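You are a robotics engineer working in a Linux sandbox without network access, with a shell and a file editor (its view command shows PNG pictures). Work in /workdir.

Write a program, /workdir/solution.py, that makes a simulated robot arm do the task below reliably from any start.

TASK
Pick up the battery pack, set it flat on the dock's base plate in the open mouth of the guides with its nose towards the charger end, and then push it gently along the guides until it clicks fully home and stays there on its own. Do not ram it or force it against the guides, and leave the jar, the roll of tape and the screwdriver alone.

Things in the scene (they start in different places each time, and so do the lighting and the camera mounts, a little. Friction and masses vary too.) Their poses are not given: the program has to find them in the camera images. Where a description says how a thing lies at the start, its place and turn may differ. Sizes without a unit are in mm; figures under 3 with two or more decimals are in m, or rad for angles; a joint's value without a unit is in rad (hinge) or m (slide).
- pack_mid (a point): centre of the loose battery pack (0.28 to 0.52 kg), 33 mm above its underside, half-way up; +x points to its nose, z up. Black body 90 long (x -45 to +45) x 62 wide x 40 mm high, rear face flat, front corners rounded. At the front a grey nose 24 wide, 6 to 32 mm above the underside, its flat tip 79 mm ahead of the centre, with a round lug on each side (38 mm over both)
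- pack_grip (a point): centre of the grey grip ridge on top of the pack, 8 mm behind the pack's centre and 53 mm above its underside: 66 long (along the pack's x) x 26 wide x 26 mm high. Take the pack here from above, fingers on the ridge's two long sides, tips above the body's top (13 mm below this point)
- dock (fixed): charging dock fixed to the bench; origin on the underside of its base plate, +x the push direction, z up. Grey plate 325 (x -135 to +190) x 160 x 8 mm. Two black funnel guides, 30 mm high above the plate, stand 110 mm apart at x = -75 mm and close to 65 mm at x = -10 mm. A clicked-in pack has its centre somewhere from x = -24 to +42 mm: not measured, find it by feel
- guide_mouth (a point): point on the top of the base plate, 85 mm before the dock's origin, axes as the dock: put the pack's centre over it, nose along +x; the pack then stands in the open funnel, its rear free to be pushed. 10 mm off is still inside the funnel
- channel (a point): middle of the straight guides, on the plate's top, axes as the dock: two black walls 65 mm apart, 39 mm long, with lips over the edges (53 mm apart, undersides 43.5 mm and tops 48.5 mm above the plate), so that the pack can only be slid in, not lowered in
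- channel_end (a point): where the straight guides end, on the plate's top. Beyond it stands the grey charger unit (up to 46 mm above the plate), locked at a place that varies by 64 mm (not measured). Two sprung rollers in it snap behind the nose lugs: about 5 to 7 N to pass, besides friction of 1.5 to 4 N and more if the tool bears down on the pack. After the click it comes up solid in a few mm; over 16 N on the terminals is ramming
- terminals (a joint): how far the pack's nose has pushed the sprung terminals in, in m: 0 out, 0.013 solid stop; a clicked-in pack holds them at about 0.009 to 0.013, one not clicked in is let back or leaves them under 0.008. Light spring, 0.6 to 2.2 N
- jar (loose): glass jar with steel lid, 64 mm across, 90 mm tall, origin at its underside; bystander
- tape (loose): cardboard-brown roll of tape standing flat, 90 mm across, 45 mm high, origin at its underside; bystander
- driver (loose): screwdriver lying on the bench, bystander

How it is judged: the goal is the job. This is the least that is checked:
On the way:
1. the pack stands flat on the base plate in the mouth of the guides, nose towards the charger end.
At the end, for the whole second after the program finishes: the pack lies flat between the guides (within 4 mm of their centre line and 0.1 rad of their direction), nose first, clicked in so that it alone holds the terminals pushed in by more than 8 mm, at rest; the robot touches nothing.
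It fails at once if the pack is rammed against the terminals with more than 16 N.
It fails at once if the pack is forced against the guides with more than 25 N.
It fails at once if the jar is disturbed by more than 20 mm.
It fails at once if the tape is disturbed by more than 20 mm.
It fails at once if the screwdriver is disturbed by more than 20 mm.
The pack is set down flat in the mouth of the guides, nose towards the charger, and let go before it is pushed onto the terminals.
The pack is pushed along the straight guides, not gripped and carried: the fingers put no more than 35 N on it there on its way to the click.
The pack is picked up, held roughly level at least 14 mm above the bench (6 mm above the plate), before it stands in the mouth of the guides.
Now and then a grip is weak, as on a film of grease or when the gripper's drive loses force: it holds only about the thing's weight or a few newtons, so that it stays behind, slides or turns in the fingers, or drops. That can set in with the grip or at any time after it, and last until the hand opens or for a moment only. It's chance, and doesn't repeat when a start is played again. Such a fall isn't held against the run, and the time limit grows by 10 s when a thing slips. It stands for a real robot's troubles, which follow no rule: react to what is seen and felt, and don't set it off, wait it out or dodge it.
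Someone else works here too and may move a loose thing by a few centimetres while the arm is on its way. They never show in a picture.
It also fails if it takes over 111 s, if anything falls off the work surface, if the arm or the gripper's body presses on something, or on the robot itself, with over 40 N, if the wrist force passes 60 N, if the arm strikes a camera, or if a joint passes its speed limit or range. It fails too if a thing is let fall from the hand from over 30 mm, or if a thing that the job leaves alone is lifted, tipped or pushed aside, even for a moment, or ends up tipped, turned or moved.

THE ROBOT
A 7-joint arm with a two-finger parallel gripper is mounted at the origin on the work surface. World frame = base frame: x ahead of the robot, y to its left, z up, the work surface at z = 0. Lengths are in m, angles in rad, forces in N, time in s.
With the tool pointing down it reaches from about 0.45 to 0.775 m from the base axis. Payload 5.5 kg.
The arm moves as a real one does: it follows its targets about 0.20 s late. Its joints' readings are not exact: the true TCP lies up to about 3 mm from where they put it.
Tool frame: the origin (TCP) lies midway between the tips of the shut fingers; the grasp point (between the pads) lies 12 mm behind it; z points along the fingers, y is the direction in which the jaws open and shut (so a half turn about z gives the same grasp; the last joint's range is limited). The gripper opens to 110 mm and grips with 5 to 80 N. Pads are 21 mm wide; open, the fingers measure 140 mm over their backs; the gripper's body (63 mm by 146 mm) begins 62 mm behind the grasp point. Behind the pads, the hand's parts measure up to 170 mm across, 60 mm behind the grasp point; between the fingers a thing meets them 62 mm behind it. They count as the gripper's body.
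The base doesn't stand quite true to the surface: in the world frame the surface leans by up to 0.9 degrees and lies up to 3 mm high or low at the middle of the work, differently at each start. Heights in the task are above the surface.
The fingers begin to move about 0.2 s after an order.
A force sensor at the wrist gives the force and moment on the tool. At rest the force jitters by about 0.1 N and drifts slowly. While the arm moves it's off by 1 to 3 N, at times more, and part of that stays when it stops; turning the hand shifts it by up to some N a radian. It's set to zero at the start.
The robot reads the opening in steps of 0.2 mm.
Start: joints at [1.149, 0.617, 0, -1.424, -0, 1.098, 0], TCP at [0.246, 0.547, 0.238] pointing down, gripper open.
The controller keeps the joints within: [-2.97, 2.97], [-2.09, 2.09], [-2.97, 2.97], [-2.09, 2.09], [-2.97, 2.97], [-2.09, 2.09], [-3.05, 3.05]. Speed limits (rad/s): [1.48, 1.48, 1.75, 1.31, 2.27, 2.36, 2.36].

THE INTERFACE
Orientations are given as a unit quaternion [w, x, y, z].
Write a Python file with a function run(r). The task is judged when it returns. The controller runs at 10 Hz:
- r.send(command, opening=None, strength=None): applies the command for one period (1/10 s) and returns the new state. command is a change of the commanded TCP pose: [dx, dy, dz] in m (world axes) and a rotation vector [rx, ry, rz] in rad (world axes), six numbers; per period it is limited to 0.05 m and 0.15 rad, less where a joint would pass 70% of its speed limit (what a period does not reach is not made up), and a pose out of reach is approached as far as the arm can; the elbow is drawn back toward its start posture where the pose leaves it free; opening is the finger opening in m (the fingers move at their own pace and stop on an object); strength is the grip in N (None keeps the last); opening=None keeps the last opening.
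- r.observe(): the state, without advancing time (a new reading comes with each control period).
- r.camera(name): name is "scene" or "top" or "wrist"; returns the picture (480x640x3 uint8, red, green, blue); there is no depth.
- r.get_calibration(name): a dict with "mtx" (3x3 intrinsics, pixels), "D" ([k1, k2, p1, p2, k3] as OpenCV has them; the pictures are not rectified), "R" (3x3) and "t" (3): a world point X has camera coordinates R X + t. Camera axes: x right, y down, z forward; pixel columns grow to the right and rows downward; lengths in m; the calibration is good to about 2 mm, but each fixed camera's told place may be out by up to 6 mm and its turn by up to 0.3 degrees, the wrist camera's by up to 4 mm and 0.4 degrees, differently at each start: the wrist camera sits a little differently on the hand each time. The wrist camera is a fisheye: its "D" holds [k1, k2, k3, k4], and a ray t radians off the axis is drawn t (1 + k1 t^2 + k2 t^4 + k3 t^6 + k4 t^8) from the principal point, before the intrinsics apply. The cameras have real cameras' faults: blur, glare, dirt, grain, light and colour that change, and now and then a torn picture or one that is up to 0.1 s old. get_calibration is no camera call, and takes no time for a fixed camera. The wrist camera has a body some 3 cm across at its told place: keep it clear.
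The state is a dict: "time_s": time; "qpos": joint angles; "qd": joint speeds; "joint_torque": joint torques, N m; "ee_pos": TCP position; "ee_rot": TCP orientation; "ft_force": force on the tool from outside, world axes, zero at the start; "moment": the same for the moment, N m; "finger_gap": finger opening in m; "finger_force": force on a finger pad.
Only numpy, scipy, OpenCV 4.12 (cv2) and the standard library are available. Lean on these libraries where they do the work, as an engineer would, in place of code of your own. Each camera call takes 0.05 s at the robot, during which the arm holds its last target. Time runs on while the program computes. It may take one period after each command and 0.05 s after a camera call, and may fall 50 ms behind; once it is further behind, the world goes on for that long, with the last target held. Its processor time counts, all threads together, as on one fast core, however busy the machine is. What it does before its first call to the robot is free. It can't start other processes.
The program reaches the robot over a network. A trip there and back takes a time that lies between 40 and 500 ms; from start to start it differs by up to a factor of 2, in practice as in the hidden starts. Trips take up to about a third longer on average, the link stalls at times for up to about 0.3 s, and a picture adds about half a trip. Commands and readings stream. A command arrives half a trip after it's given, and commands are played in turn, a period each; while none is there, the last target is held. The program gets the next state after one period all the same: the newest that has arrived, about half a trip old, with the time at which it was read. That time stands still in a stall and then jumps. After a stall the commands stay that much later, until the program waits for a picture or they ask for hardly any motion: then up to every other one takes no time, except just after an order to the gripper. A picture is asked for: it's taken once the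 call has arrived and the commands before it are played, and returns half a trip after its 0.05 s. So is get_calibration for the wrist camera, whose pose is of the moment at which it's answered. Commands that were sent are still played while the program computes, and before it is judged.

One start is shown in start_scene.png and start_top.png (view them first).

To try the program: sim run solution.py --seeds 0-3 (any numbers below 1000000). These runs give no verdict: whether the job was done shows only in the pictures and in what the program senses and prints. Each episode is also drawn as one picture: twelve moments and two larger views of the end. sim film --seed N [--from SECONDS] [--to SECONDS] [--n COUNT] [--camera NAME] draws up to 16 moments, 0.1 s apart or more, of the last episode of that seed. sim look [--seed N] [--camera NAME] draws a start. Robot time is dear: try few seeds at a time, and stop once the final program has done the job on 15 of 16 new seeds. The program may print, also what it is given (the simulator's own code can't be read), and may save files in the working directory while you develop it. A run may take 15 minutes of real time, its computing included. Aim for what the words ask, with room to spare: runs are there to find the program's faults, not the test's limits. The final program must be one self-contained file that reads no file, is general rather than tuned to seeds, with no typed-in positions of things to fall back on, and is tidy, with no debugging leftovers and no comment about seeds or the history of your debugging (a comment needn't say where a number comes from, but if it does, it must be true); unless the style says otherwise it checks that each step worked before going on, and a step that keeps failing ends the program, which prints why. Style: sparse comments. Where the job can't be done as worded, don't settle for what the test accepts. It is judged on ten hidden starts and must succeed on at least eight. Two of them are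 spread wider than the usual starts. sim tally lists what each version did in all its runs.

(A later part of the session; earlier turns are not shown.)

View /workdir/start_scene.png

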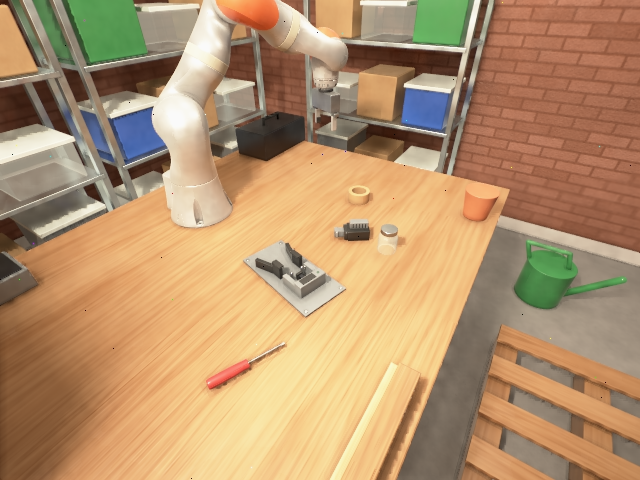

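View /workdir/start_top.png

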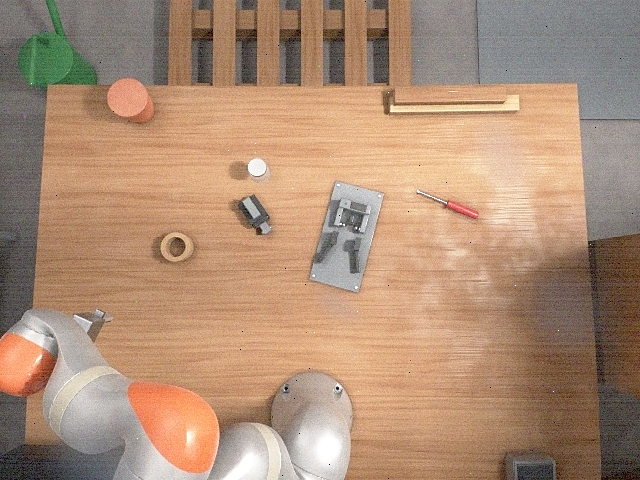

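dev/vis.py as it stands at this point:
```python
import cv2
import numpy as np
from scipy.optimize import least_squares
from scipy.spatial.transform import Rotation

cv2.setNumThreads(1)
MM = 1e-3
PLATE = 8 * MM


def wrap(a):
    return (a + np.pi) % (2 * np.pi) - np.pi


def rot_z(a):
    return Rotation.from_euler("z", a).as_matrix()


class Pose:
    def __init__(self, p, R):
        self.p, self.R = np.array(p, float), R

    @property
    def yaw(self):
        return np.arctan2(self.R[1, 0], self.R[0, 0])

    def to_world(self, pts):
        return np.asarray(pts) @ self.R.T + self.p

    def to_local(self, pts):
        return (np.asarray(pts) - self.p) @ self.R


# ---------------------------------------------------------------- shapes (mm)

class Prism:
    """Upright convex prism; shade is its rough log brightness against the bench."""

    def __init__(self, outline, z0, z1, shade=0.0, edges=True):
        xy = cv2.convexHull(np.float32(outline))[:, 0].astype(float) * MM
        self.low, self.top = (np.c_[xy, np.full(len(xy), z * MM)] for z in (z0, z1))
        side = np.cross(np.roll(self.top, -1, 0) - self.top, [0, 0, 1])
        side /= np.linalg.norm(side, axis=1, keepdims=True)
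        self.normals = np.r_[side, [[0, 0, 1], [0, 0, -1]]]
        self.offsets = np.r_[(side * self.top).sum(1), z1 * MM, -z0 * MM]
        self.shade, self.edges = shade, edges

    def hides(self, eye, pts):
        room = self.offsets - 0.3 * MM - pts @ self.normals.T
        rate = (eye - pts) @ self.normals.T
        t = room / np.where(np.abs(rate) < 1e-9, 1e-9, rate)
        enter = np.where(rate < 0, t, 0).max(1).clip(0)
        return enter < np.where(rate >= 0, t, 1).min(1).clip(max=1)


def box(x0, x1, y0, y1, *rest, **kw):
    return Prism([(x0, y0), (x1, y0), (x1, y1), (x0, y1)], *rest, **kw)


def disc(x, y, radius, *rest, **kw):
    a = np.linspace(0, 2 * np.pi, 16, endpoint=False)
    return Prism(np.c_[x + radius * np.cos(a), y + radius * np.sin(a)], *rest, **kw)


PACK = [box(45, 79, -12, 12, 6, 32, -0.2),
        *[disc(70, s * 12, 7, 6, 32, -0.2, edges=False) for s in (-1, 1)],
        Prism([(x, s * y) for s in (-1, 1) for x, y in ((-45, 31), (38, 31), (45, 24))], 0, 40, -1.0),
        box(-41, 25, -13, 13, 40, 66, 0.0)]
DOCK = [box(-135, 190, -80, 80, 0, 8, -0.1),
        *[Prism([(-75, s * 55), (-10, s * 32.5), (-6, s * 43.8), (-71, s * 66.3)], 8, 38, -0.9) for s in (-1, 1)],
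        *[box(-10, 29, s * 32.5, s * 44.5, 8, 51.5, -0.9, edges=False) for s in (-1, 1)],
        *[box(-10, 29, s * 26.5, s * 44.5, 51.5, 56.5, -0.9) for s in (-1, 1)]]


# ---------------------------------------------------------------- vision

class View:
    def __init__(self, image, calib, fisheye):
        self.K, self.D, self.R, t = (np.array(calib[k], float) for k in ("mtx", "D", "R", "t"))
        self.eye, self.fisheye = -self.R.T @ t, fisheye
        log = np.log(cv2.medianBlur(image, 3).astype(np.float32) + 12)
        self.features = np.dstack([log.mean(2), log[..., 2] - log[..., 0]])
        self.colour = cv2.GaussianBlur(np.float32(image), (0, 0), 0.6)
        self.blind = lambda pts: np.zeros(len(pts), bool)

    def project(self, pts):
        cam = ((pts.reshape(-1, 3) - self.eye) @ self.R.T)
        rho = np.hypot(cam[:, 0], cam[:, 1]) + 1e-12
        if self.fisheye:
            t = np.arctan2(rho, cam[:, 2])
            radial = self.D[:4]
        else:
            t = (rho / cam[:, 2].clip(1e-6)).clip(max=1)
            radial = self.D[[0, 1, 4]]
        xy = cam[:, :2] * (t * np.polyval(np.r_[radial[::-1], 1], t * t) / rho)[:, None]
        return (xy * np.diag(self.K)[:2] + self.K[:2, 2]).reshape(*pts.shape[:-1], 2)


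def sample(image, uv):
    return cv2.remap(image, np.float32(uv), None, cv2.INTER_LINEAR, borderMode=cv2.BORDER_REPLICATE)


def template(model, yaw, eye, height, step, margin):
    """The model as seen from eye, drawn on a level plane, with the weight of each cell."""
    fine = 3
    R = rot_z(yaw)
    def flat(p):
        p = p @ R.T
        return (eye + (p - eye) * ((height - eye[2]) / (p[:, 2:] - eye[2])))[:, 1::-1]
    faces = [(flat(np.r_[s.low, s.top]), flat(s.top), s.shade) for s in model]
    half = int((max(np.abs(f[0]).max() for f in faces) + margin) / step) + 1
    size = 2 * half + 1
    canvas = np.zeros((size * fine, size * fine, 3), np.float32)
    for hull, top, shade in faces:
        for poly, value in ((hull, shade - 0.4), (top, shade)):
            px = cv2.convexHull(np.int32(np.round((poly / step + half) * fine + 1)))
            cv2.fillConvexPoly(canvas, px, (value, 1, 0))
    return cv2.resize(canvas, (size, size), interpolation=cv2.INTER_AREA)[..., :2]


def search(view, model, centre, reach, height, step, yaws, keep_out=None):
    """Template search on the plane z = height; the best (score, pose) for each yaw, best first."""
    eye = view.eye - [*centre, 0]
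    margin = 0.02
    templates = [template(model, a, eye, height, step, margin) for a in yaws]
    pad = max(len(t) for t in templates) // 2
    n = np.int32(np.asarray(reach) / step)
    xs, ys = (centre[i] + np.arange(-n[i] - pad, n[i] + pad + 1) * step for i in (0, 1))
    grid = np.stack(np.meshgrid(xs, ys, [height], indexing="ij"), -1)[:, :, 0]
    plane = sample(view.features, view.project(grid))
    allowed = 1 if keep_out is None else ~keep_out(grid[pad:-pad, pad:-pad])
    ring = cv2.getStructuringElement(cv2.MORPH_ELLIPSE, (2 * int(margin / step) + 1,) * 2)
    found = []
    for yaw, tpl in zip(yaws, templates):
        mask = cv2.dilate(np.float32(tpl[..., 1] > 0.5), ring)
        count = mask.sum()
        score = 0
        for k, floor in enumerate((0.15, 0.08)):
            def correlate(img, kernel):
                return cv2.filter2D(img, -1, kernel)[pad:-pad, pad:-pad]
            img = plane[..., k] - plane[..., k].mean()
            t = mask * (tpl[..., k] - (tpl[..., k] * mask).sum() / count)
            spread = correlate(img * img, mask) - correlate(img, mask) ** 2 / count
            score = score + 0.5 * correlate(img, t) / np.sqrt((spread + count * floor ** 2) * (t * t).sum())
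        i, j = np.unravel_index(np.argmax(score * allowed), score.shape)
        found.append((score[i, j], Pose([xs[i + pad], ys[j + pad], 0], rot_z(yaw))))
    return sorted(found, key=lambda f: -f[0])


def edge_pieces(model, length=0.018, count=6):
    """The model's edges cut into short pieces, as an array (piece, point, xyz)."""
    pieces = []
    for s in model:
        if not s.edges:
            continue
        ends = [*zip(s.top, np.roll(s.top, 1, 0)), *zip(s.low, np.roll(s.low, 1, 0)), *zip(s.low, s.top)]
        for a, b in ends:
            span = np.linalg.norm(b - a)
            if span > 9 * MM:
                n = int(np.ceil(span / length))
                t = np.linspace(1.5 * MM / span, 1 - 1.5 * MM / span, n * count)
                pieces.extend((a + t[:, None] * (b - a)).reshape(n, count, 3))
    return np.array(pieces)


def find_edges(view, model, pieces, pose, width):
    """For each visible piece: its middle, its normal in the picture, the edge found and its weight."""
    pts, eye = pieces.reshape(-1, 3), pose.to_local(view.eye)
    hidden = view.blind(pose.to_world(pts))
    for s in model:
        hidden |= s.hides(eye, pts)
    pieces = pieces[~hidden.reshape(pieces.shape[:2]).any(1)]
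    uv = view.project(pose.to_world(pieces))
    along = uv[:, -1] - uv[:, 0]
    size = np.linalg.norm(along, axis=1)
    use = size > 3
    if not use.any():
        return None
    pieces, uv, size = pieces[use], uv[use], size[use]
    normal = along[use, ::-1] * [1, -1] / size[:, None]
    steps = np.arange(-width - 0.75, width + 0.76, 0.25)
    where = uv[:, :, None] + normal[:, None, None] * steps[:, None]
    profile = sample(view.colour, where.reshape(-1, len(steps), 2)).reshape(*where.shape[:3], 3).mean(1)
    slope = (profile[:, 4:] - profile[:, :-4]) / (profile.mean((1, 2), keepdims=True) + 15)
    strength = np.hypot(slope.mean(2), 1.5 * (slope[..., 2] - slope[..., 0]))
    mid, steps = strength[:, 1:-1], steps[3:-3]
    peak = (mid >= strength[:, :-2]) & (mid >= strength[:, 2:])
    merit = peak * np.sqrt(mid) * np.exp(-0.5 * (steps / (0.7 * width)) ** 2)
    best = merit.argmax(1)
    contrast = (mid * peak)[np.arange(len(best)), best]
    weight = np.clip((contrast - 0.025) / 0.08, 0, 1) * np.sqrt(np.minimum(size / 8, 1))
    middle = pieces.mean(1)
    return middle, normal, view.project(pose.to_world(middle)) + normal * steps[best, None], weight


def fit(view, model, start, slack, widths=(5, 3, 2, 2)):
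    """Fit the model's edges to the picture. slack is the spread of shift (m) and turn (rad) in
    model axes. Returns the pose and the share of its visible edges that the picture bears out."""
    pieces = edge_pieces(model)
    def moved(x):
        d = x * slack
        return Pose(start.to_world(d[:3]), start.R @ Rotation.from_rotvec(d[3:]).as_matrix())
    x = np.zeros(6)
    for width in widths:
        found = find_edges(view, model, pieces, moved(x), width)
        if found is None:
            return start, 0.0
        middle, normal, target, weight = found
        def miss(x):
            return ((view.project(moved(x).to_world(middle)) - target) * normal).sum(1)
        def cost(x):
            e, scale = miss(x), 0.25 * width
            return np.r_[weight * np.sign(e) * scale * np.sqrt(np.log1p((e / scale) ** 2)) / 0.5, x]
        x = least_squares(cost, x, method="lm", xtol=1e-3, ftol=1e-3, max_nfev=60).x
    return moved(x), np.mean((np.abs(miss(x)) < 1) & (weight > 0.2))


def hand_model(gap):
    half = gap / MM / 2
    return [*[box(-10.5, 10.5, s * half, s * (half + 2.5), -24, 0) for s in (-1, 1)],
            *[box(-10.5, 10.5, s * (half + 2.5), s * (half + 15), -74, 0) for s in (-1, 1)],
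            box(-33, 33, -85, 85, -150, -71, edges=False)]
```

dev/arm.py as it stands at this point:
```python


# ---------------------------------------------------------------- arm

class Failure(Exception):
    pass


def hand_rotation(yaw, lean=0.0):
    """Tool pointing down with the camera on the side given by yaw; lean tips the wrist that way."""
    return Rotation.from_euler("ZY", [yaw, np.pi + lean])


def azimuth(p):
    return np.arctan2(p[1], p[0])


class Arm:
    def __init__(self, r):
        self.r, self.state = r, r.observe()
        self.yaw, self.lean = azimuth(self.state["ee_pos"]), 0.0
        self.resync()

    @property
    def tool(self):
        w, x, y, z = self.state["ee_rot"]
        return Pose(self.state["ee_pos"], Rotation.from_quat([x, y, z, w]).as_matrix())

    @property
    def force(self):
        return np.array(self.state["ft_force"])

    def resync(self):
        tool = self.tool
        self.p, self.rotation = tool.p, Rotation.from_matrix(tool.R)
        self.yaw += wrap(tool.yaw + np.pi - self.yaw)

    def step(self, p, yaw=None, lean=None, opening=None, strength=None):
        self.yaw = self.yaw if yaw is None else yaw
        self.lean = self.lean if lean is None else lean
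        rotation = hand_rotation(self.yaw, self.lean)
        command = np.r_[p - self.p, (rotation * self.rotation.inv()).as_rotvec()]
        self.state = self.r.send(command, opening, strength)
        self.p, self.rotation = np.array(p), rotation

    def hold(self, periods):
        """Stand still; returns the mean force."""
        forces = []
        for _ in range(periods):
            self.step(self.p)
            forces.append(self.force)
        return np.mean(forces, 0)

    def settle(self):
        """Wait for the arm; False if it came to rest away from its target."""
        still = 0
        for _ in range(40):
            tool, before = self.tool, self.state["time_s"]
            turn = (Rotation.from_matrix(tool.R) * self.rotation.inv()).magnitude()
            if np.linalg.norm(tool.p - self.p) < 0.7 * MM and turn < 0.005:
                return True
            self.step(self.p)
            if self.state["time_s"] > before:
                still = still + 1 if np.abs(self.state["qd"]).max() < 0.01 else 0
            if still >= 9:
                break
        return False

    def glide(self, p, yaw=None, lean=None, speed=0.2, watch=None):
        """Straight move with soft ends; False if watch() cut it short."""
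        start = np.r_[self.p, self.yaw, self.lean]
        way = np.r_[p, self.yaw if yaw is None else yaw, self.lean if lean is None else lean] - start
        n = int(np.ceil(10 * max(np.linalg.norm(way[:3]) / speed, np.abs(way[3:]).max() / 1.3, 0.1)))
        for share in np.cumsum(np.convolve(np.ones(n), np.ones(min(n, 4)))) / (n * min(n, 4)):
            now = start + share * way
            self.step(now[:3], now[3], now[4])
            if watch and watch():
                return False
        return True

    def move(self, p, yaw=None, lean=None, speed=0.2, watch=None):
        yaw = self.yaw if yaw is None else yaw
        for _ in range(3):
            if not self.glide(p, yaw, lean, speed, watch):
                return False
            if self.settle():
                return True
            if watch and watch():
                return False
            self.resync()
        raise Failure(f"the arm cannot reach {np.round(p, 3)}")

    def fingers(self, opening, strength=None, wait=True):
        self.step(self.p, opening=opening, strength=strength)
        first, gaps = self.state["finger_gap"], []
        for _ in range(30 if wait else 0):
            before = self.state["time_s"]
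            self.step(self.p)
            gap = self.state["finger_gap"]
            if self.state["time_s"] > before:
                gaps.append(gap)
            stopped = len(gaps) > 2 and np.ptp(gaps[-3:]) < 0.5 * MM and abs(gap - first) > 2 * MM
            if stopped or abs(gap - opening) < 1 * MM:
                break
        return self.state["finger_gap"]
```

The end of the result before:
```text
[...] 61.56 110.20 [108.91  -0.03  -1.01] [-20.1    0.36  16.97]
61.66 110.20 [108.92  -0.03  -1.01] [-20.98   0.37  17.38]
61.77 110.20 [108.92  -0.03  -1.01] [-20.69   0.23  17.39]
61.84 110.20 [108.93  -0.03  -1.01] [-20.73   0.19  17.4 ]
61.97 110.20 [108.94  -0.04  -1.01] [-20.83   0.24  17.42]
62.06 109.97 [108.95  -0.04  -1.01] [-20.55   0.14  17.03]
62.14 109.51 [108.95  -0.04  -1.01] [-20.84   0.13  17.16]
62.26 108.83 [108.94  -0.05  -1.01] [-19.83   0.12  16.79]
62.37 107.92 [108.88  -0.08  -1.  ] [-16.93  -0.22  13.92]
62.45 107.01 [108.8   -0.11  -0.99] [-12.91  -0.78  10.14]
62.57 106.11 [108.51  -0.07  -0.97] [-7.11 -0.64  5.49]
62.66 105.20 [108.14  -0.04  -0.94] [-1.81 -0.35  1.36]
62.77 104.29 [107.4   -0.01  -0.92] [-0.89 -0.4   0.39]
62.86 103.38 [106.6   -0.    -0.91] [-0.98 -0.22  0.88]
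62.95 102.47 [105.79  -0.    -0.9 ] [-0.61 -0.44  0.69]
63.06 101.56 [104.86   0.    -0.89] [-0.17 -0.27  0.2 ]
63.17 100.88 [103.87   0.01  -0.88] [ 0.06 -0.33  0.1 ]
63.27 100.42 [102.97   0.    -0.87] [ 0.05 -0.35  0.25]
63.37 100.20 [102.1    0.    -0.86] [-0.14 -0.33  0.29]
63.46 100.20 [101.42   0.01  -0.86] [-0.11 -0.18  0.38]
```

```bash
cd /workdir; cat > dev/t4.py <<'E'
import pickle,cv2,numpy as np
np.set_printoptions(precision=4,suppress=True,linewidth=160)
L=pickle.load(open('dev/logs/94645.pkl','rb'))
P=L['pics'];a,b=P[4][2],P[5][2]
dF=b['ft_force']-a['ft_force'];dM=b['moment']-a['moment'];print(dF,dM,'com',np.array([-dM[1],dM[0]])/dF[2]@[np.cos(.54),np.sin(.54)])
for s in L['steps']:
    if 10.5<s[2]['time_s']<12.6 or 24.3<s[2]['time_s']<25.8:print(s[1],s[2]['time_s'],s[2]['finger_gap'],s[2]['finger_force'])
t=[cv2.resize(cv2.convertScaleAbs(P[i][1][100:330,200:430,::-1],alpha=1.4),(640,640),interpolation=cv2.INTER_CUBIC) for i in (3,5,6,7,8,9)]
cv2.imwrite('dev/m.png',np.vstack([np.hstack(t[:3]),np.hstack(t[3:])]))
E
python3 dev/t4.py
```

View /workdir/dev/m.png

```text
[-0.0029  0.2203 -4.9477] [ 0.0059 -0.027   0.0034] com -0.005290787228367443
None 10.5083 0.051982 0.0
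None 10.6083 0.051982 0.0
None 10.7 0.051982 0.0
None 10.7833 0.051982 0.0
None 11.1667 0.051982 0.4726856359775411
None 11.275 0.051982 0.5776505895482842
None 11.3833 0.051982 0.6161123029596638
0 11.4833 0.051982 0.6301614503172459
None 11.575 0.051982 0.6354022223968059
None 11.6917 0.051982 0.6392976540519157
None 11.7833 0.042817999999999995 0.7285791696085653
None 11.8833 0.025754 50.926275092278956
None 11.9917 0.025754 50.92513892194802
None 12.0917 0.025754 50.924996860203464
None 12.1917 0.025754 50.92443581732368
None 12.275 0.025754 50.92420769277851
None 12.3833 0.025754 50.61208492613332
None 12.4833 0.025754 50.60930787165489
None 12.5833 0.025754 50.60891447434187
None 24.4083 0.025754 52.52822530794219
0.052 24.5167 0.025754 52.5301499712441
None 24.6083 0.025754 52.530868979629304
None 24.7167 0.025754 52.530840741565044
None 24.8167 0.032548 11.650998337136116
None 24.9167 0.049296 10.178174205939285
None 25.0083 0.051508 10.113663169322535
None 25.1083 0.051823999999999995 10.221538255063933
None 25.2083 0.051823999999999995 10.227835830155527
None 25.3083 0.051982 0.0
None 25.4167 0.051982 0.0
None 25.5167 0.051982 0.0
None 25.6083 0.051982 0.0
None 25.7083 0.051982 0.0
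```

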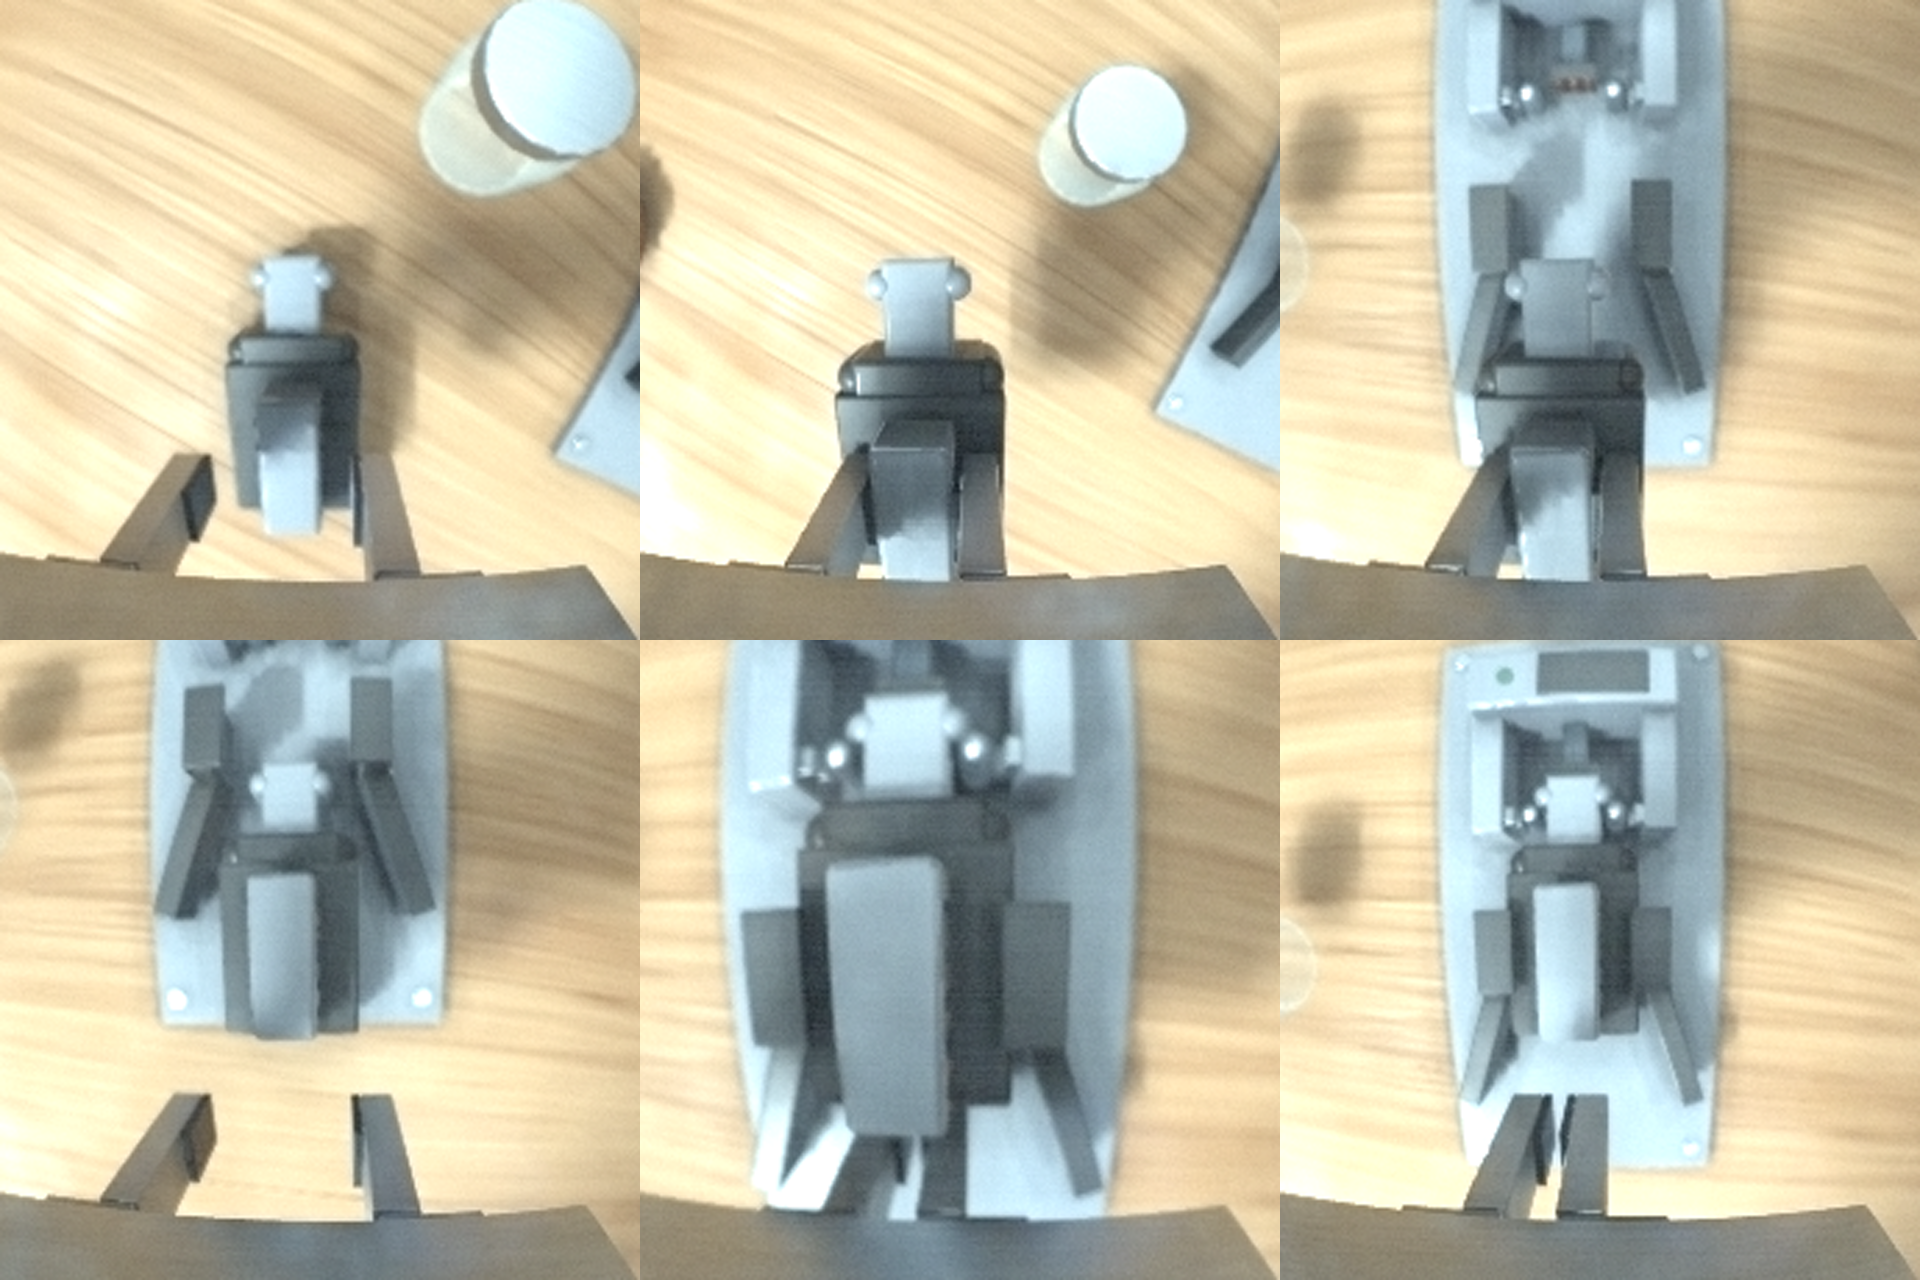

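```bash
cd /workdir; python3 - <<'E'
vis=open('dev/vis.py').read(); arm=open('dev/arm.py').read()
vis='"""Pick up the battery pack, stand it in the mouth of the dock and push it home."""\n'+vis
vis=vis.replace('''PLATE = 8 * MM
''','''PLATE = 8 * MM
MOUTH = -83 * MM                            # pack centre at set-down, along the dock
GRIP = np.array([-6, 0, 48]) * MM           # fingertips on the pack, above its underside
JAWS = 52 * MM                              # opening around the ridge
PUSH_REACH = 55.5 * MM                      # from the TCP to the centre of the pushed pack
PUSH_HEIGHT = PLATE + 17 * MM
STOP_RANGE = np.array([-22, 44]) * MM       # pack centre at the solid stop
LABEL_TO_STOP = -124 * MM                   # from the middle of the charger's label
ROLLERS_TO_STOP = 19.5 * MM
STIFFNESS = 17 / MM                         # of the arm along the push, N/m
TURN_LIMIT = 2.88                           # usable range of the last joint
TOOL_LENGTH, MIN_RADIUS, MAX_RADIUS = 0.284, 0.425, 0.76
VIEW_HEIGHT, CARRY_HEIGHT = 0.14, 0.16      # TCP heights at which hand and pack clear the jar
WORK_CENTRE, WORK_REACH = (0.58, 0.0), (0.28, 0.58)
DOWN = np.diag([-1.0, 1.0, -1.0])


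class Failure(Exception):
    pass
''')
vis=vis.replace('''class Pose:''','''def azimuth(p):
    return np.arctan2(p[1], p[0])


def circle(count):
    return np.linspace(0, 2 * np.pi, count, endpoint=False)


class Pose:''').replace("a = np.linspace(0, 2 * np.pi, 16, endpoint=False)","a = circle(16)")
vis=vis.replace('''    def to_world(self''','''    @property
    def tilt(self):
        return np.arccos(min(self.R[2, 2], 1))

    def to_world(self''').replace('''        return (np.asarray(pts) - self.p) @ self.R
''','''        return (np.asarray(pts) - self.p) @ self.R

    def moved(self, shift, turn=(0, 0, 0)):
        return Pose(self.to_world(shift), self.R @ Rotation.from_rotvec(turn).as_matrix())
''')
vis=vis.replace('''        d = x * slack
        return Pose(start.to_world(d[:3]), start.R @ Rotation.from_rotvec(d[3:]).as_matrix())
''','''        return start.moved(*np.split(x * slack, 2))
''')
vis=vis.replace('''        Prism([(x, s * y) for s in (-1, 1) for x, y in ((-45, 31), (38, 31), (45, 24))], 0, 40, -1.0),
''','''        Prism([(x, s * y) for s in (-1, 1) for x, y in ((34, 31), (40, 30), (45, 24))], 0, 37, -1.0),
        box(-45, 34, -31, 31, 0, 40, -1.0),
''')
i=vis.index('\n\ndef hand_model');hm=vis[i:];vis=vis[:i]
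vis=vis.replace('\n\n# ---------------------------------------------------------------- vision',hm+'\n\n# ---------------------------------------------------------------- vision')
vis+='''

def best_fit(view, model, starts, slack, **kw):
    return max((fit(view, model, start, slack, **kw) for start in starts), key=lambda f: f[1])


def find_stop(view, dock):
    """Where the pack's centre will come up solid, going by the charger's dark label; None if unclear."""
    xs = np.arange(STOP_RANGE[0] - 20 * MM, STOP_RANGE[1] + 20 * MM, MM) - LABEL_TO_STOP
    grid = np.stack(np.meshgrid(xs, np.arange(-43, 22) * MM, [PLATE + 46 * MM], indexing="ij"), -1)[:, :, 0]
    strip = sample(view.colour, view.project(dock.to_world(grid))).mean(2)
    label = np.pad(np.zeros((23, 51), np.float32), ((3, 3), (7, 7)), constant_values=1)
    score = cv2.matchTemplate(strip, cv2.GaussianBlur(label, (0, 0), 1), cv2.TM_CCOEFF_NORMED)[:, 0]
    print("label", score.max())  #DBG
    return xs[score.argmax() + len(label) // 2] + LABEL_TO_STOP if score.max() > 0.6 else None


class WristCamera:
    def __init__(self, arm):
        self.arm, self.calib = arm, arm.r.get_calibration("wrist")
        R, tool = np.array(self.calib["R"]), arm.tool
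        self.turn, self.place = R @ tool.R, tool.to_local(-R.T @ self.calib["t"])

    def look(self, mask_hand=True):
        image = self.arm.r.camera("wrist")
        self.arm.state = self.arm.r.observe()
        tool, hand = self.arm.tool, hand_model(self.arm.gap)
        R = self.turn @ tool.R.T
        view = View(image, dict(self.calib, R=R, t=-R @ tool.to_world(self.place)), fisheye=True)
        if mask_hand:
            view.blind = lambda pts: np.any([s.hides(self.place, tool.to_local(pts)) for s in hand], 0)
        return view

    def align(self):
        """Correct the camera's told place from where it sees the open fingers."""
        for _ in range(3):
            view, tool = self.look(mask_hand=False), self.arm.tool
            starts = [tool.moved([x * MM, y * MM, 0]) for x in (-3, 0, 3) for y in (-3, 0, 3)]
            seen, quality = best_fit(view, hand_model(self.arm.gap), starts, [.003, .003, .003, .002, .002, .004])
            print("hand", tool.to_local(seen.p), quality)  #DBG
            if quality > 0.6 and np.linalg.norm(seen.p - tool.p) < 9 * MM:
                self.place = self.place - tool.to_local(seen.p)
                return
        print("fingers not seen clearly: using the camera's told place")
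'''
arm='''

# ---------------------------------------------------------------- arm

def hand_rotation(angles):
    """Yaw (the side the camera is on), lean and roll of the downward hand."""
    return Rotation.from_euler("ZYX", angles) * Rotation.from_matrix(DOWN)


def wrist_turn(p, yaw):
    return wrap(yaw - azimuth(p))


def hand_angles(p, yaw, lean=0.0, roll=0.0):
    """Hand angles at p with the yaw unwrapped, and kept, within the last joint's range."""
    return np.array([azimuth(p) + np.clip(wrist_turn(p, yaw), -TURN_LIMIT, TURN_LIMIT), lean, roll])


def within_reach(p):
    radius = np.hypot(*p[:2])
    return np.r_[p[:2] * np.clip(radius, MIN_RADIUS + 0.01, MAX_RADIUS) / radius, p[2]]


class Arm:
    def __init__(self, r):
        self.r, self.state = r, r.observe()
        self.angles = hand_angles(self.tool.p, azimuth(self.tool.p))
        self.resync()

    @property
    def tool(self):
        return Pose(self.state["ee_pos"], Rotation.from_quat(self.state["ee_rot"], scalar_first=True).as_matrix())

    @property
    def force(self):
        return np.array(self.state["ft_force"])

    @property
    def gap(self):
        return self.state["finger_gap"]

    def resync(self):
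        """Take the resting arm's pose as the commanded one."""
        self.p = self.tool.p
        self.angles = self.angles + wrap(Rotation.from_matrix(self.tool.R @ DOWN).as_euler("ZYX") - self.angles)

    def step(self, p=None, angles=None, opening=None, strength=None):
        """One period towards the pose; True if it brought a new reading."""
        p, angles = self.p if p is None else p, self.angles if angles is None else angles
        turn = (hand_rotation(angles) * hand_rotation(self.angles).inv()).as_rotvec()
        before = self.state["time_s"]
        self.state = self.r.send(np.r_[p - self.p, turn], opening, strength)
        self.p, self.angles = np.array(p), np.array(angles)
        return self.state["time_s"] > before

    def resting_force(self):
        forces = []
        for _ in range(4):
            self.step()
            forces.append(self.force)
        return np.mean(forces[1:], 0)

    def settle(self):
        """Wait for the arm; False if it comes to rest away from its target."""
        still = 0
        for _ in range(40):
            turn = (Rotation.from_matrix(self.tool.R) * hand_rotation(self.angles).inv()).magnitude()
            if np.linalg.norm(self.tool.p - self.p) < 0.7 * MM and turn < 0.005:
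                return True
            if self.step():
                still = still + 1 if np.abs(self.state["qd"]).max() < 0.01 else 0
            if still >= 10:
                break
        return False

    def glide(self, p, angles=None, speed=0.2, alarm=None):
        """Move on an arc about the base, with soft ends, not waiting for the arm; False on alarm()."""
        angles = self.angles if angles is None else angles
        start, end = (np.r_[np.hypot(*q[:2]), azimuth(q), q[2], a] for q, a in ((self.p, self.angles), (p, angles)))
        way = end - start
        last_joint = abs(way[3] - way[1])
        seconds = max(np.linalg.norm(p - self.p) / speed, abs(way[0]) / 0.15, 0.1,
                      max(abs(way[3]), last_joint) / 1.3, np.abs(way[4:]).max() / 0.4)
        n = int(np.ceil(10 * seconds))
        pace = np.convolve(np.ones(n), np.ones(min(n, 5)))
        for share in np.cumsum(pace) / pace.sum():
            radius, az, z, *now = start + share * way
            self.step(np.array([radius * np.cos(az), radius * np.sin(az), z]), now)
            if alarm and alarm():
                return False
        return True

    def move(self, p, angles=None, speed=0.2, alarm=None):
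        """Glide and arrive; False on alarm()."""
        angles = self.angles if angles is None else angles
        for _ in range(3):
            if not self.glide(p, angles, speed, alarm):
                return False
            arrived = self.settle()
            if alarm and alarm():
                return False
            if arrived:
                return True
            self.resync()
        raise Failure(f"the arm does not reach {np.round(p, 3)}")

    def rise(self, z):
        if self.p[2] < z - MM:
            self.glide(np.r_[self.p[:2], z], speed=0.15)

    def descend(self, p, angles=None, speed=0.04):
        """Move down where nothing should be touched; on a touch go back and return False."""
        start, zero = self.p, self.force
        if self.move(p, angles, speed, lambda: np.linalg.norm(self.force - zero) > 7):
            return True
        self.move(start)
        return False

    def fingers(self, opening, strength=None):
        first, gaps = self.gap, []
        self.step(opening=opening, strength=strength)
        for _ in range(30):
            if self.step():
                gaps.append(self.gap)
            stopped = len(gaps) > 2 and np.ptp(gaps[-3:]) < 0.5 * MM and abs(self.gap - first) > 2 * MM
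            if stopped or abs(self.gap - opening) < MM:
                break


class Pusher:
    """Slides the nearly shut fingers along the dock's centre line. Positions are those of the centre
    of a pack that touches them."""

    def __init__(self, arm, dock, x):
        self.arm, self.dock, self.x, self.lift = arm, dock, x, 0.0
        self.zero = arm.resting_force()
        self.trace = []
        self.read()

    @staticmethod
    def pose(dock, x, height):
        """The tips lead a little, unless the wrist has to lean forwards to stay within reach."""
        p = dock.to_world([x - PUSH_REACH, 0, height])
        needed = (MIN_RADIUS - np.hypot(*p[:2])) / (TOOL_LENGTH * max(np.cos(wrist_turn(p, dock.yaw)), 0.5))
        return p, hand_angles(p, dock.yaw, np.clip(needed, -0.05, 0.35))

    def read(self):
        self.at = self.dock.to_local(self.arm.tool.p)[0] + PUSH_REACH
        along, self.across, self.down = (self.arm.force - self.zero) @ self.dock.R
        self.push = -along

    def step(self, goal, speed, lead):
        """The command runs at most lead ahead of the reading, which bounds the force at any delay."""
        self.x = max(self.x, min(goal, self.x + speed / 10, self.at + lead))
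        self.lift = min(self.lift + 0.005 * MM * max(self.down - 0.5, 0), 2 * MM)  # do not bear down on the pack
        fresh = self.arm.step(*self.pose(self.dock, self.x, PUSH_HEIGHT + self.lift))
        self.read()
        if fresh:
            self.trace.append((self.at, self.push))
        return fresh

    def slide(self, goal, speed, lead, limit):
        """Push on to goal; False as soon as the force passes limit."""
        for _ in range(400):
            if self.x >= goal:
                return True
            self.step(goal, speed, lead)
            if self.push > limit or abs(self.across) > 10:
                break
        return False

    def friction(self, start):
        forces = [f for x, f in self.trace if x > start + 4 * MM]
        return np.median(forces) if len(forces) > 4 else 2.0

    def creep(self, goal, friction):
        """Feel for the solid stop; False if there is none up to goal."""
        lead, anchor, stalled = (np.clip(friction, 1, 4.5) + 7.5) / STIFFNESS, self.at, 0
        while self.at < goal and stalled < 40:
            if not self.step(np.inf, 2 * MM, lead + 0.01 * MM * max(stalled - 10, 0)):
                continue
            if self.push > friction + 5.5:
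                return True
            anchor, stalled = (self.at, 0) if self.at > anchor + 0.3 * MM else (anchor, stalled + 1)
        return False


# ---------------------------------------------------------------- job

class Job:
    def __init__(self, r):
        self.r, self.arm = r, Arm(r)
        self.park = self.arm.p, self.arm.angles
        self.wrist = WristCamera(self.arm)
        self.dock = self.stop = None

    def overview(self, name):
        """Rough poses of dock and pack from a fixed camera, with the arm out of its way."""
        if np.linalg.norm(self.arm.p - self.park[0]) > 0.01:
            self.arm.rise(VIEW_HEIGHT)
            self.arm.move(*self.park, speed=0.35)
        view = View(self.r.camera(name), self.r.get_calibration(name), fisheye=False)
        dock = self.dock or search(view, DOCK, WORK_CENTRE, WORK_REACH, 0.015, 0.007, circle(48))[0][1]
        def on_dock(pts):
            return (np.abs(dock.to_local(pts)[..., :2] - [0.0275, 0]) < [0.17, 0.09]).all(-1)
        return dock, search(view, PACK, WORK_CENTRE, WORK_REACH, 0.045, 0.005, circle(24), on_dock)[0][1]

    def measure_dock(self, guess):
        p = within_reach(guess.to_world([-0.07, 0, VIEW_HEIGHT]))
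        self.arm.move(p, hand_angles(p, guess.yaw), speed=0.35)
        self.wrist.align()
        for _ in range(3):
            view = self.wrist.look()
            found = search(view, DOCK, guess.p[:2], (0.035, 0.035), 0.01, 0.003, guess.yaw + np.arange(-4, 5) * 0.03)
            dock, quality = best_fit(view, DOCK, [pose for _, pose in found[:2]], [.01, .01, .004, .008, .008, .1])
            print("dock", dock.p, Rotation.from_matrix(dock.R).as_euler("xyz"), quality, found[0][0], guess.p)  #DBG
            if quality > 0.55:
                self.dock, self.stop = dock, find_stop(view, dock)
                return True
        return False

    def ground(self, pose):
        """The pose put flat on the bench or, if it is over the plate, on that."""
        x, y, _ = self.dock.to_local(pose.p)
        if -0.135 < x < 0.19 and abs(y) < 0.08:
            return Pose(self.dock.to_world([x, y, PLATE]), rot_z(pose.yaw))
        return Pose(np.r_[pose.p[:2], self.dock.p[2]], rot_z(pose.yaw))

    def see_pack(self, guess, reach, any_yaw=False):
        """The pack's pose from the wrist camera, or None."""
        for attempt in range(3):
            view = self.wrist.look()
            yaws = circle(30) if any_yaw or attempt else guess.yaw + np.arange(-2, 3) * 0.1
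            found = search(view, PACK, guess.p[:2], [reach + 0.02 * attempt] * 2, 0.048, 0.003, yaws)
            starts = [self.ground(pose) for _, pose in found[:3]]
            pack, quality = best_fit(view, PACK, starts + [guess], [.01, .01, .004, .01, .01, .1])
            if quality < 0.65 and np.linalg.norm(starts[0].p - self.dock.p) < 0.22:
                # It may lie aslant on the plate's edge or on a guide.
                leaning = [starts[0].moved([0, 0, z], 0.3 * np.array([np.cos(a), np.sin(a), 0]))
                           for z in (0.005, 0.02) for a in circle(8)]
                other = best_fit(view, PACK, leaning, [.01, .01, .015, .2, .2, .2], widths=(7, 5, 3, 2, 2))
                if other[1] > quality + 0.12:
                    pack, quality = other
            print("pack", pack.p, round(pack.yaw, 3), round(pack.tilt, 3), quality, found[0][0], guess.p)  #DBG
            if quality > 0.55:
                return pack
        return None

    def locate_pack(self, guess, yaw, reach):
        """Hover near guess with the hand at yaw and find the pack, if need be with the fixed cameras."""
        for name in (None, "top", "scene"):
            if name:
                guess = self.overview(name)[1]
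                yaw = azimuth(guess.p)
            self.arm.step(opening=JAWS)
            self.arm.rise(VIEW_HEIGHT)
            p = within_reach(np.r_[guess.p[:2], VIEW_HEIGHT] - rot_z(yaw) @ [0.04, 0, 0])
            self.arm.move(p, hand_angles(p, yaw), speed=0.3)
            pack = self.see_pack(guess, reach, any_yaw=True)
            if pack:
                return pack
        raise Failure("the pack is not to be seen standing upright")

    @staticmethod
    def grip_turn(pack):
        """The camera goes on the nose's side, unless the last joint cannot turn that far."""
        return 0.0 if abs(wrist_turn(pack.p, pack.yaw)) < TURN_LIMIT else np.pi

    def grip(self, pack):
        """Close the fingers on the ridge; returns the pack's pose in the tool frame, or None."""
        arm, turn = self.arm, self.grip_turn(pack)
        def hand(above):
            yaw, *slant = Rotation.from_matrix(pack.R @ rot_z(turn)).as_euler("ZYX")
            p = pack.to_world(GRIP + [0, 0, above])
            return p, hand_angles(p, yaw, *(slant if pack.tilt > 0.06 else ()))
        for _ in range(4):
            arm.move(*hand(0.035), speed=0.12)
            last, pack = pack, self.see_pack(pack, 0.05)
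            if pack is None:
                return None
            if np.linalg.norm(pack.p - last.p) < 6 * MM and abs(wrap(pack.yaw - last.yaw)) < 0.08:
                break
        else:
            return None
        pack.p[2] = (pack.p[2] + last.p[2]) / 2
        if not arm.descend(*hand(0)):
            return None
        arm.fingers(0, strength=40)
        print("grip", arm.gap, arm.state["finger_force"], arm.state["qpos"])  #DBG
        if abs(arm.gap - 26 * MM) > 3 * MM or arm.state["finger_force"] < 20:
            return None
        R = DOWN @ rot_z(turn)
        return Pose(-R @ GRIP, R)

    def dropped(self):
        return self.arm.gap < 20 * MM

    def see_held(self, held):
        """World pose of the pack in the fingers, in which it may have slid or turned; None if unclear."""
        for _ in range(2):
            view, tool = self.wrist.look(), self.arm.tool
            nominal = Pose(tool.to_world(held.p), tool.R @ held.R)
            slack = [.005, .001, .005, .005, .06, .01]
            pack, quality = fit(view, PACK, nominal, slack)
            if quality < 0.65:
                pivot = GRIP + [0, 0, 0.01]
                starts = [nominal.moved(pivot, [0, pitch, 0]).moved(-pivot - [0, 0, slid])
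                          for pitch in np.arange(-3, 4) * 0.15 for slid in (0, 0.007, 0.014)]
                other = best_fit(view, PACK, starts, slack)
                if other[1] > quality + 0.1:
                    pack, quality = other
            print("held", nominal.to_local(pack.p), pack.tilt, quality)  #DBG
            if quality > 0.5:
                return pack
        return None

    def carry(self, held):
        """Take the pack to the mouth and set it down; False if it is lost on the way."""
        arm, dock = self.arm, self.dock
        mouth = dock.to_world([MOUTH, 0, PLATE])
        yaw = dock.yaw + (np.pi if held.R[0, 0] > 0 else 0)
        angles = hand_angles(mouth, yaw)
        # If the last joint falls short, the pack stands askew with its nose centred and is gripped anew.
        skew = wrap(angles[0] - yaw)
        target = dock.moved([MOUTH + 0.06 - 0.03 * abs(skew), 0, PLATE], [0, 0, skew]).moved([-0.06, 0, 0])
        down = target.to_world(GRIP)
        if not (arm.glide(np.r_[arm.p[:2], CARRY_HEIGHT], speed=0.12, alarm=self.dropped)
                and arm.move(np.r_[down[:2], CARRY_HEIGHT], angles, alarm=self.dropped)
                and arm.move(down + [0, 0, 0.045], speed=0.12, alarm=self.dropped)):
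            return False
        pack = self.see_held(held)
        if self.dropped():
            return False
        clearance = 0.02
        if pack:
            clearance = min(dock.to_local(pack.to_world(s.low))[:, 2].min() for s in PACK) - PLATE
        # A light grip lets the pack give in the fingers when it meets the plate.
        arm.step(strength=15)
        if not arm.move(arm.p - [0, 0, clearance - 4 * MM], speed=0.05, alarm=self.dropped):
            return False
        zero, floor = arm.resting_force()[2], down[2] - 6 * MM
        print("lower", arm.p - down)  #DBG
        for _ in range(150):
            z = max(arm.p[2] - 0.3 * MM, arm.tool.p[2] - 1.5 * MM, floor)
            arm.step(np.r_[arm.p[:2], z], strength=6)
            if arm.force[2] - zero > 2.2 or arm.tool.p[2] < floor + 0.3 * MM:
                break
        print("down", arm.tool.p - down, arm.force[2] - zero, arm.state["qpos"])  #DBG
        arm.step(np.r_[arm.p[:2], arm.tool.p[2]])
        return not self.dropped()

    def let_go(self):
        if self.arm.gap < JAWS - 2 * MM:
            self.arm.fingers(JAWS, strength=20)
        if self.arm.gap < JAWS - 8 * MM:
            raise Failure("the fingers do not open")

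    def in_line(self, pack):
        x, y, z = self.dock.to_local(pack.p)
        return (MOUTH - 0.015 < x < STOP_RANGE[1] + 0.005 and abs(y) < 5 * MM and abs(z - PLATE) < 7 * MM
                and abs(wrap(pack.yaw - self.dock.yaw)) < 0.08 and pack.tilt < 0.06)

    def see_from_behind(self, x):
        """Hover behind a pack expected at x on the centre line and find it."""
        self.arm.rise(self.dock.p[2] + 0.095)
        self.arm.step(opening=6 * MM, strength=20)
        self.arm.move(*Pusher.pose(self.dock, x - 9 * MM, 0.095))
        return self.see_pack(self.dock.moved([x, 0, PLATE]), 0.03)

    def place(self, pack):
        """Get the pack standing in line in the mouth; returns its pose there."""
        guess, yaw, reach = pack, pack.yaw + self.grip_turn(pack), 0.07
        lifted = False
        for _ in range(6):
            pack = self.locate_pack(guess, yaw, reach)
            if lifted and self.in_line(pack):
                return pack
            held = self.grip(pack)
            if held is None:
                print("no good grip: trying again")
                guess, reach = pack, 0.07
            elif self.carry(held):
                lifted = True
                self.let_go()
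                pack = self.see_from_behind(MOUTH)
                if pack and self.in_line(pack):
                    return pack
                print("the pack is not in line: gripping it again")
                guess, reach = pack or self.dock.moved([MOUTH, 0, PLATE]), 0.07
            else:
                print("the pack slipped from the fingers: looking for it")
                lifted = True
                guess, reach = self.ground(Pose(self.arm.tool.p, self.arm.tool.R @ held.R)), 0.12
            self.let_go()
            yaw = self.arm.angles[0]
        raise Failure("the pack could not be set in the mouth of the guides")

    def push(self, start):
        """Push the pack from start through the click; returns where it ended and whether that was solid."""
        arm, behind = self.arm, start - 9 * MM
        arm.move(*Pusher.pose(self.dock, behind, 0.095))
        if abs(arm.gap - 6 * MM) > 3 * MM:
            arm.fingers(6 * MM, strength=20)
        if not arm.descend(*Pusher.pose(self.dock, behind, PUSH_HEIGHT), speed=0.05):
            return start, False
        pusher = Pusher(arm, self.dock, behind)
        near, far = (STOP_RANGE if self.stop is None else self.stop) + np.array([-5, 5]) * MM
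        print("push", start, self.stop, arm.state["qpos"], arm.angles)  #DBG
        free = pusher.slide(min(-45 * MM, near - ROLLERS_TO_STOP), 12 * MM, 8 * MM, 9)
        friction = pusher.friction(start)
        if free and start < near - ROLLERS_TO_STOP:
            met = not (pusher.slide(near - ROLLERS_TO_STOP, 15 * MM, 10 * MM, friction + 3)
                       and pusher.slide(far - ROLLERS_TO_STOP, 4 * MM, 4 * MM, friction + 3))
            if met:
                rollers = max((x for x, f in pusher.trace if f < friction + 1.5), default=pusher.at)
                near, far = rollers + ROLLERS_TO_STOP + np.array([-2.5, 5]) * MM
                print("rollers", rollers, friction)  #DBG
        solid = free and pusher.slide(near, 4 * MM, 4 * MM, 19) and pusher.creep(far, friction)
        end = pusher.at
        print("end", end, pusher.push, pusher.x - end, pusher.lift, solid)  #DBG
        arm.step(*Pusher.pose(self.dock, end - MM, PUSH_HEIGHT + pusher.lift))
        arm.glide(*Pusher.pose(self.dock, end - 9 * MM, PUSH_HEIGHT + pusher.lift), speed=0.03)
        return end, solid

    def run(self):
        for name in ("top", "scene", "top"):
            dock, pack = self.overview(name)
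            if self.measure_dock(dock):
                break
        else:
            raise Failure("the dock is not to be seen")
        pack = self.place(pack)
        for _ in range(3):
            end, solid = self.push(self.dock.to_local(pack.p)[0])
            pack = self.see_from_behind(end)
            if pack is None:
                raise Failure("the pack is not to be seen after the push")
            x = self.dock.to_local(pack.p)[0]
            if solid and self.in_line(pack) and abs(x - end) < 6 * MM:
                print(f"the pack is clicked in at x = {x / MM:.1f} mm")
                return
            print("the pack is not home: pushing again")
            if not self.in_line(pack):
                if x > MOUTH + 0.025:
                    raise Failure("the pack is stuck askew between the guides")
                pack = self.place(pack)
        raise Failure("the pack does not click in")


def run(r):
    try:
        Job(r).run()
    except Failure as reason:
        print("stopped:", reason)
'''
open('dev/src.py','w').write(vis+arm)
E
cat > dev/build.sh <<'E'
cd /workdir; grep -v '#DBG' dev/src.py > solution.py; cat dev/src.py dev/logger.py > dev/logged.py
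E
sh dev/build.sh; sim run dev/logged.py --seeds 2-3
```

```text
seed 2: ran (56.03 s, 1.89 s of it while the program computed)
  peaks (forces smoothed over 0.04 s; joint_speed as a share of its limit): {'wrist_N': 7.07, 'joint_speed': 0.38}; upsets: ['pack was moved 19 mm at 2.6 s']
  printed:
    4.6 hand [ 0.0043 -0.0008 -0.0011] 0.7857142857142857
    5.0 dock [ 0.6467 -0.1819 -0.0034] [ 0.0139 -0.0072 -0.3933] 0.8118811881188119 0.59215146 [ 0.65  -0.182  0.   ]
    5.0 label 0.9641042
    8.7 pack [ 0.6352  0.2781 -0.0007] 2.432 0.006 0.8163265306122449 0.7544493 [0.625 0.29  0.   ]
    10.6 pack [ 0.6351  0.2778 -0.0001] 2.423 0.008 0.7547169811320755 0.66809344 [ 0.6352  0.2781 -0.0007]
    13.0 grip 0.025911999999999998 39.85176622867584 [ 0.3747  1.0726  0.0574 -1.1111 -0.0616  0.9594 -1.9852]
    20.0 held [-0.0025  0.0003  0.002 ] 0.08577965685669744 0.5833333333333334
    22.1 lower [0.     0.     0.0066]
    24.9 down [-0.0001  0.     -0.0009] 4.112768122974046 [-0.2368  0.8595 -0.0298 -1.5586  0.0341  0.7243  0.1115]
    28.0 pack [ 0.5698 -0.1506  0.0036] -0.393 0.01 0.7954545454545454 0.34760582 [ 0.5699 -0.1502  0.004 ]
    30.6 push -0.08293951759024872 -0.002999999999999961 [-0.2292  0.8179 -0.0106 -1.7857 -0.0002  0.4886  0.1573] [-0.3933 -0.05    0.    ]
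    37.9 rollers -0.023077738505146224 0.9896682268177603
    52.2 end -0.002808632869724201 6.708356690590447 0.000603086972013328 0.00026842798749423445 True
    54.7 pack [ 0.6426 -0.1797  0.0045] -0.393 0.02 0.6590909090909091 0.3384633 [ 0.644  -0.1809  0.0046]
    54.7 the pack is clicked in at x = -4.6 mm
    log 80706
seed 3: stopped at 121.01 s: out of time (121.01 s, 2.7 s of it while the program computed)
  peaks (forces smoothed over 0.04 s; joint_speed as a share of its limit): {'wrist_N': 12.98, 'joint_speed': 0.46}; upsets: ['pack was moved 25 mm at 2.0 s']
  printed:
    4.9 hand [ 0.0012 -0.0004 -0.004 ] 0.8571428571428571
    5.4 dock [ 0.5349 -0.1357 -0.0051] [ 0.0062 -0.0086 -0.0978] 0.8787878787878788 0.5979435 [ 0.531 -0.14   0.   ]
    5.4 label 0.9553493
    8.6 pack [ 0.4051  0.3198 -0.0097] -2.594 0.004 0.82 0.7173328 [0.42 0.29 0.  ]
    10.9 pack [ 0.405   0.3181 -0.0082] -2.596 0.006 0.972972972972973 0.6294498 [ 0.4051  0.3198 -0.0097]
    13.5 grip 0.025911999999999998 39.94851529598236 [ 0.6604  0.7912  0.005  -1.7618 -0.0065  0.5885  0.124 ]
    21.1 held [-0.0014  0.0001  0.0006] 0.04374062249040909 0.8
    23.3 lower [0.    0.    0.006]
    26.1 down [-0.0001  0.     -0.0008] 3.9895063864761537 [-0.1878  0.6984 -0.1279 -1.9421  0.1684  0.5114  2.7219]
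    31.5 pack [ 0.4473 -0.1319 -0.0008] -0.011 0.006 0.7291666666666666 0.35823053 [ 0.4522 -0.1276  0.0022]
    31.5 the pack is not in line: gripping it again
    34.7 pack [ 0.4479 -0.1319 -0.0014] -0.011 0.005 0.8148148148148148 0.40242517 [ 0.4473 -0.1319 -0.0008]
    36.8 pack [ 0.4476 -0.1321 -0.0013] -0.012 0.016 0.7254901960784313 0.35568696 [ 0.4479 -0.1319 -0.0014]
    39.4 grip 0.025911999999999998 39.999820590019226 [-0.5183  0.7188  0.2821 -1.9478 -0.3742  0.5254  0.0365]
    43.6 held [0.0017 0.0001 0.001 ] 0.03370112043611235 0.6511627906976745
    46.0 lower [0.     0.     0.0044]
    49.2 down [-0.0001  0.     -0.0034] 4.4639136989442765 [-0.3207  0.7023  0.0529 -1.938  -0.0709  0.5033 -0.1204]
    52.5 pack [ 0.4516 -0.1266 -0.0009] -0.094 0.005 0.7708333333333334 0.35325027 [ 0.4522 -0.1276  0.0022]
    55.3 push -0.08366360075440518 0.025000000000000078 [-0.3012  0.7268  0.0083 -2.0415 -0.0446  0.4417 -0.1561] [-0.0978  0.0692  0.    ]
    64.3 rollers 0.0044546237277042836 1.0450144186628905
    82.6 end 0.02454011189720312 6.578210860198494 0.0007011579974240921 0.0007554809364199106 True
    85.8 pack [ 0.5493 -0.1376  0.0015] -0.093 0.002 0.5777777777777777 0.23547906 [ 0.5592 -0.1381  0.0031]
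    85.8 the pack is not home: pushing again
    89.3 push 0.01463995181679222 0.025000000000000078 [-0.2744  0.7923  0.0076 -1.8561  0.0073  0.4439 -0.178 ] [-0.0978 -0.05    0.    ]
    107.4 end 0.024624646938418954 7.341242210014121 0.0008363235805093558 0.0002936738677635959 False
    110.6 pack [ 0.5575 -0.1381  0.0018] -0.094 0.017 0.6136363636363636 0.23595223 [ 0.5593 -0.1381  0.0031]
    110.6 the pack is not home: pushing again
    113.9 push 0.02279754758139228 0.025000000000000078 [-0.2713  0.8017  0.0073 -1.8317  0.0071  0.459  -0.175 ] [-0.0978 -0.05    0.    ]
    log 80713
seed 2 drawn, picture: /workdir/pics/film_4_2.png
seed 3 drawn, picture: /workdir/pics/film_4_3.png
2 run
```

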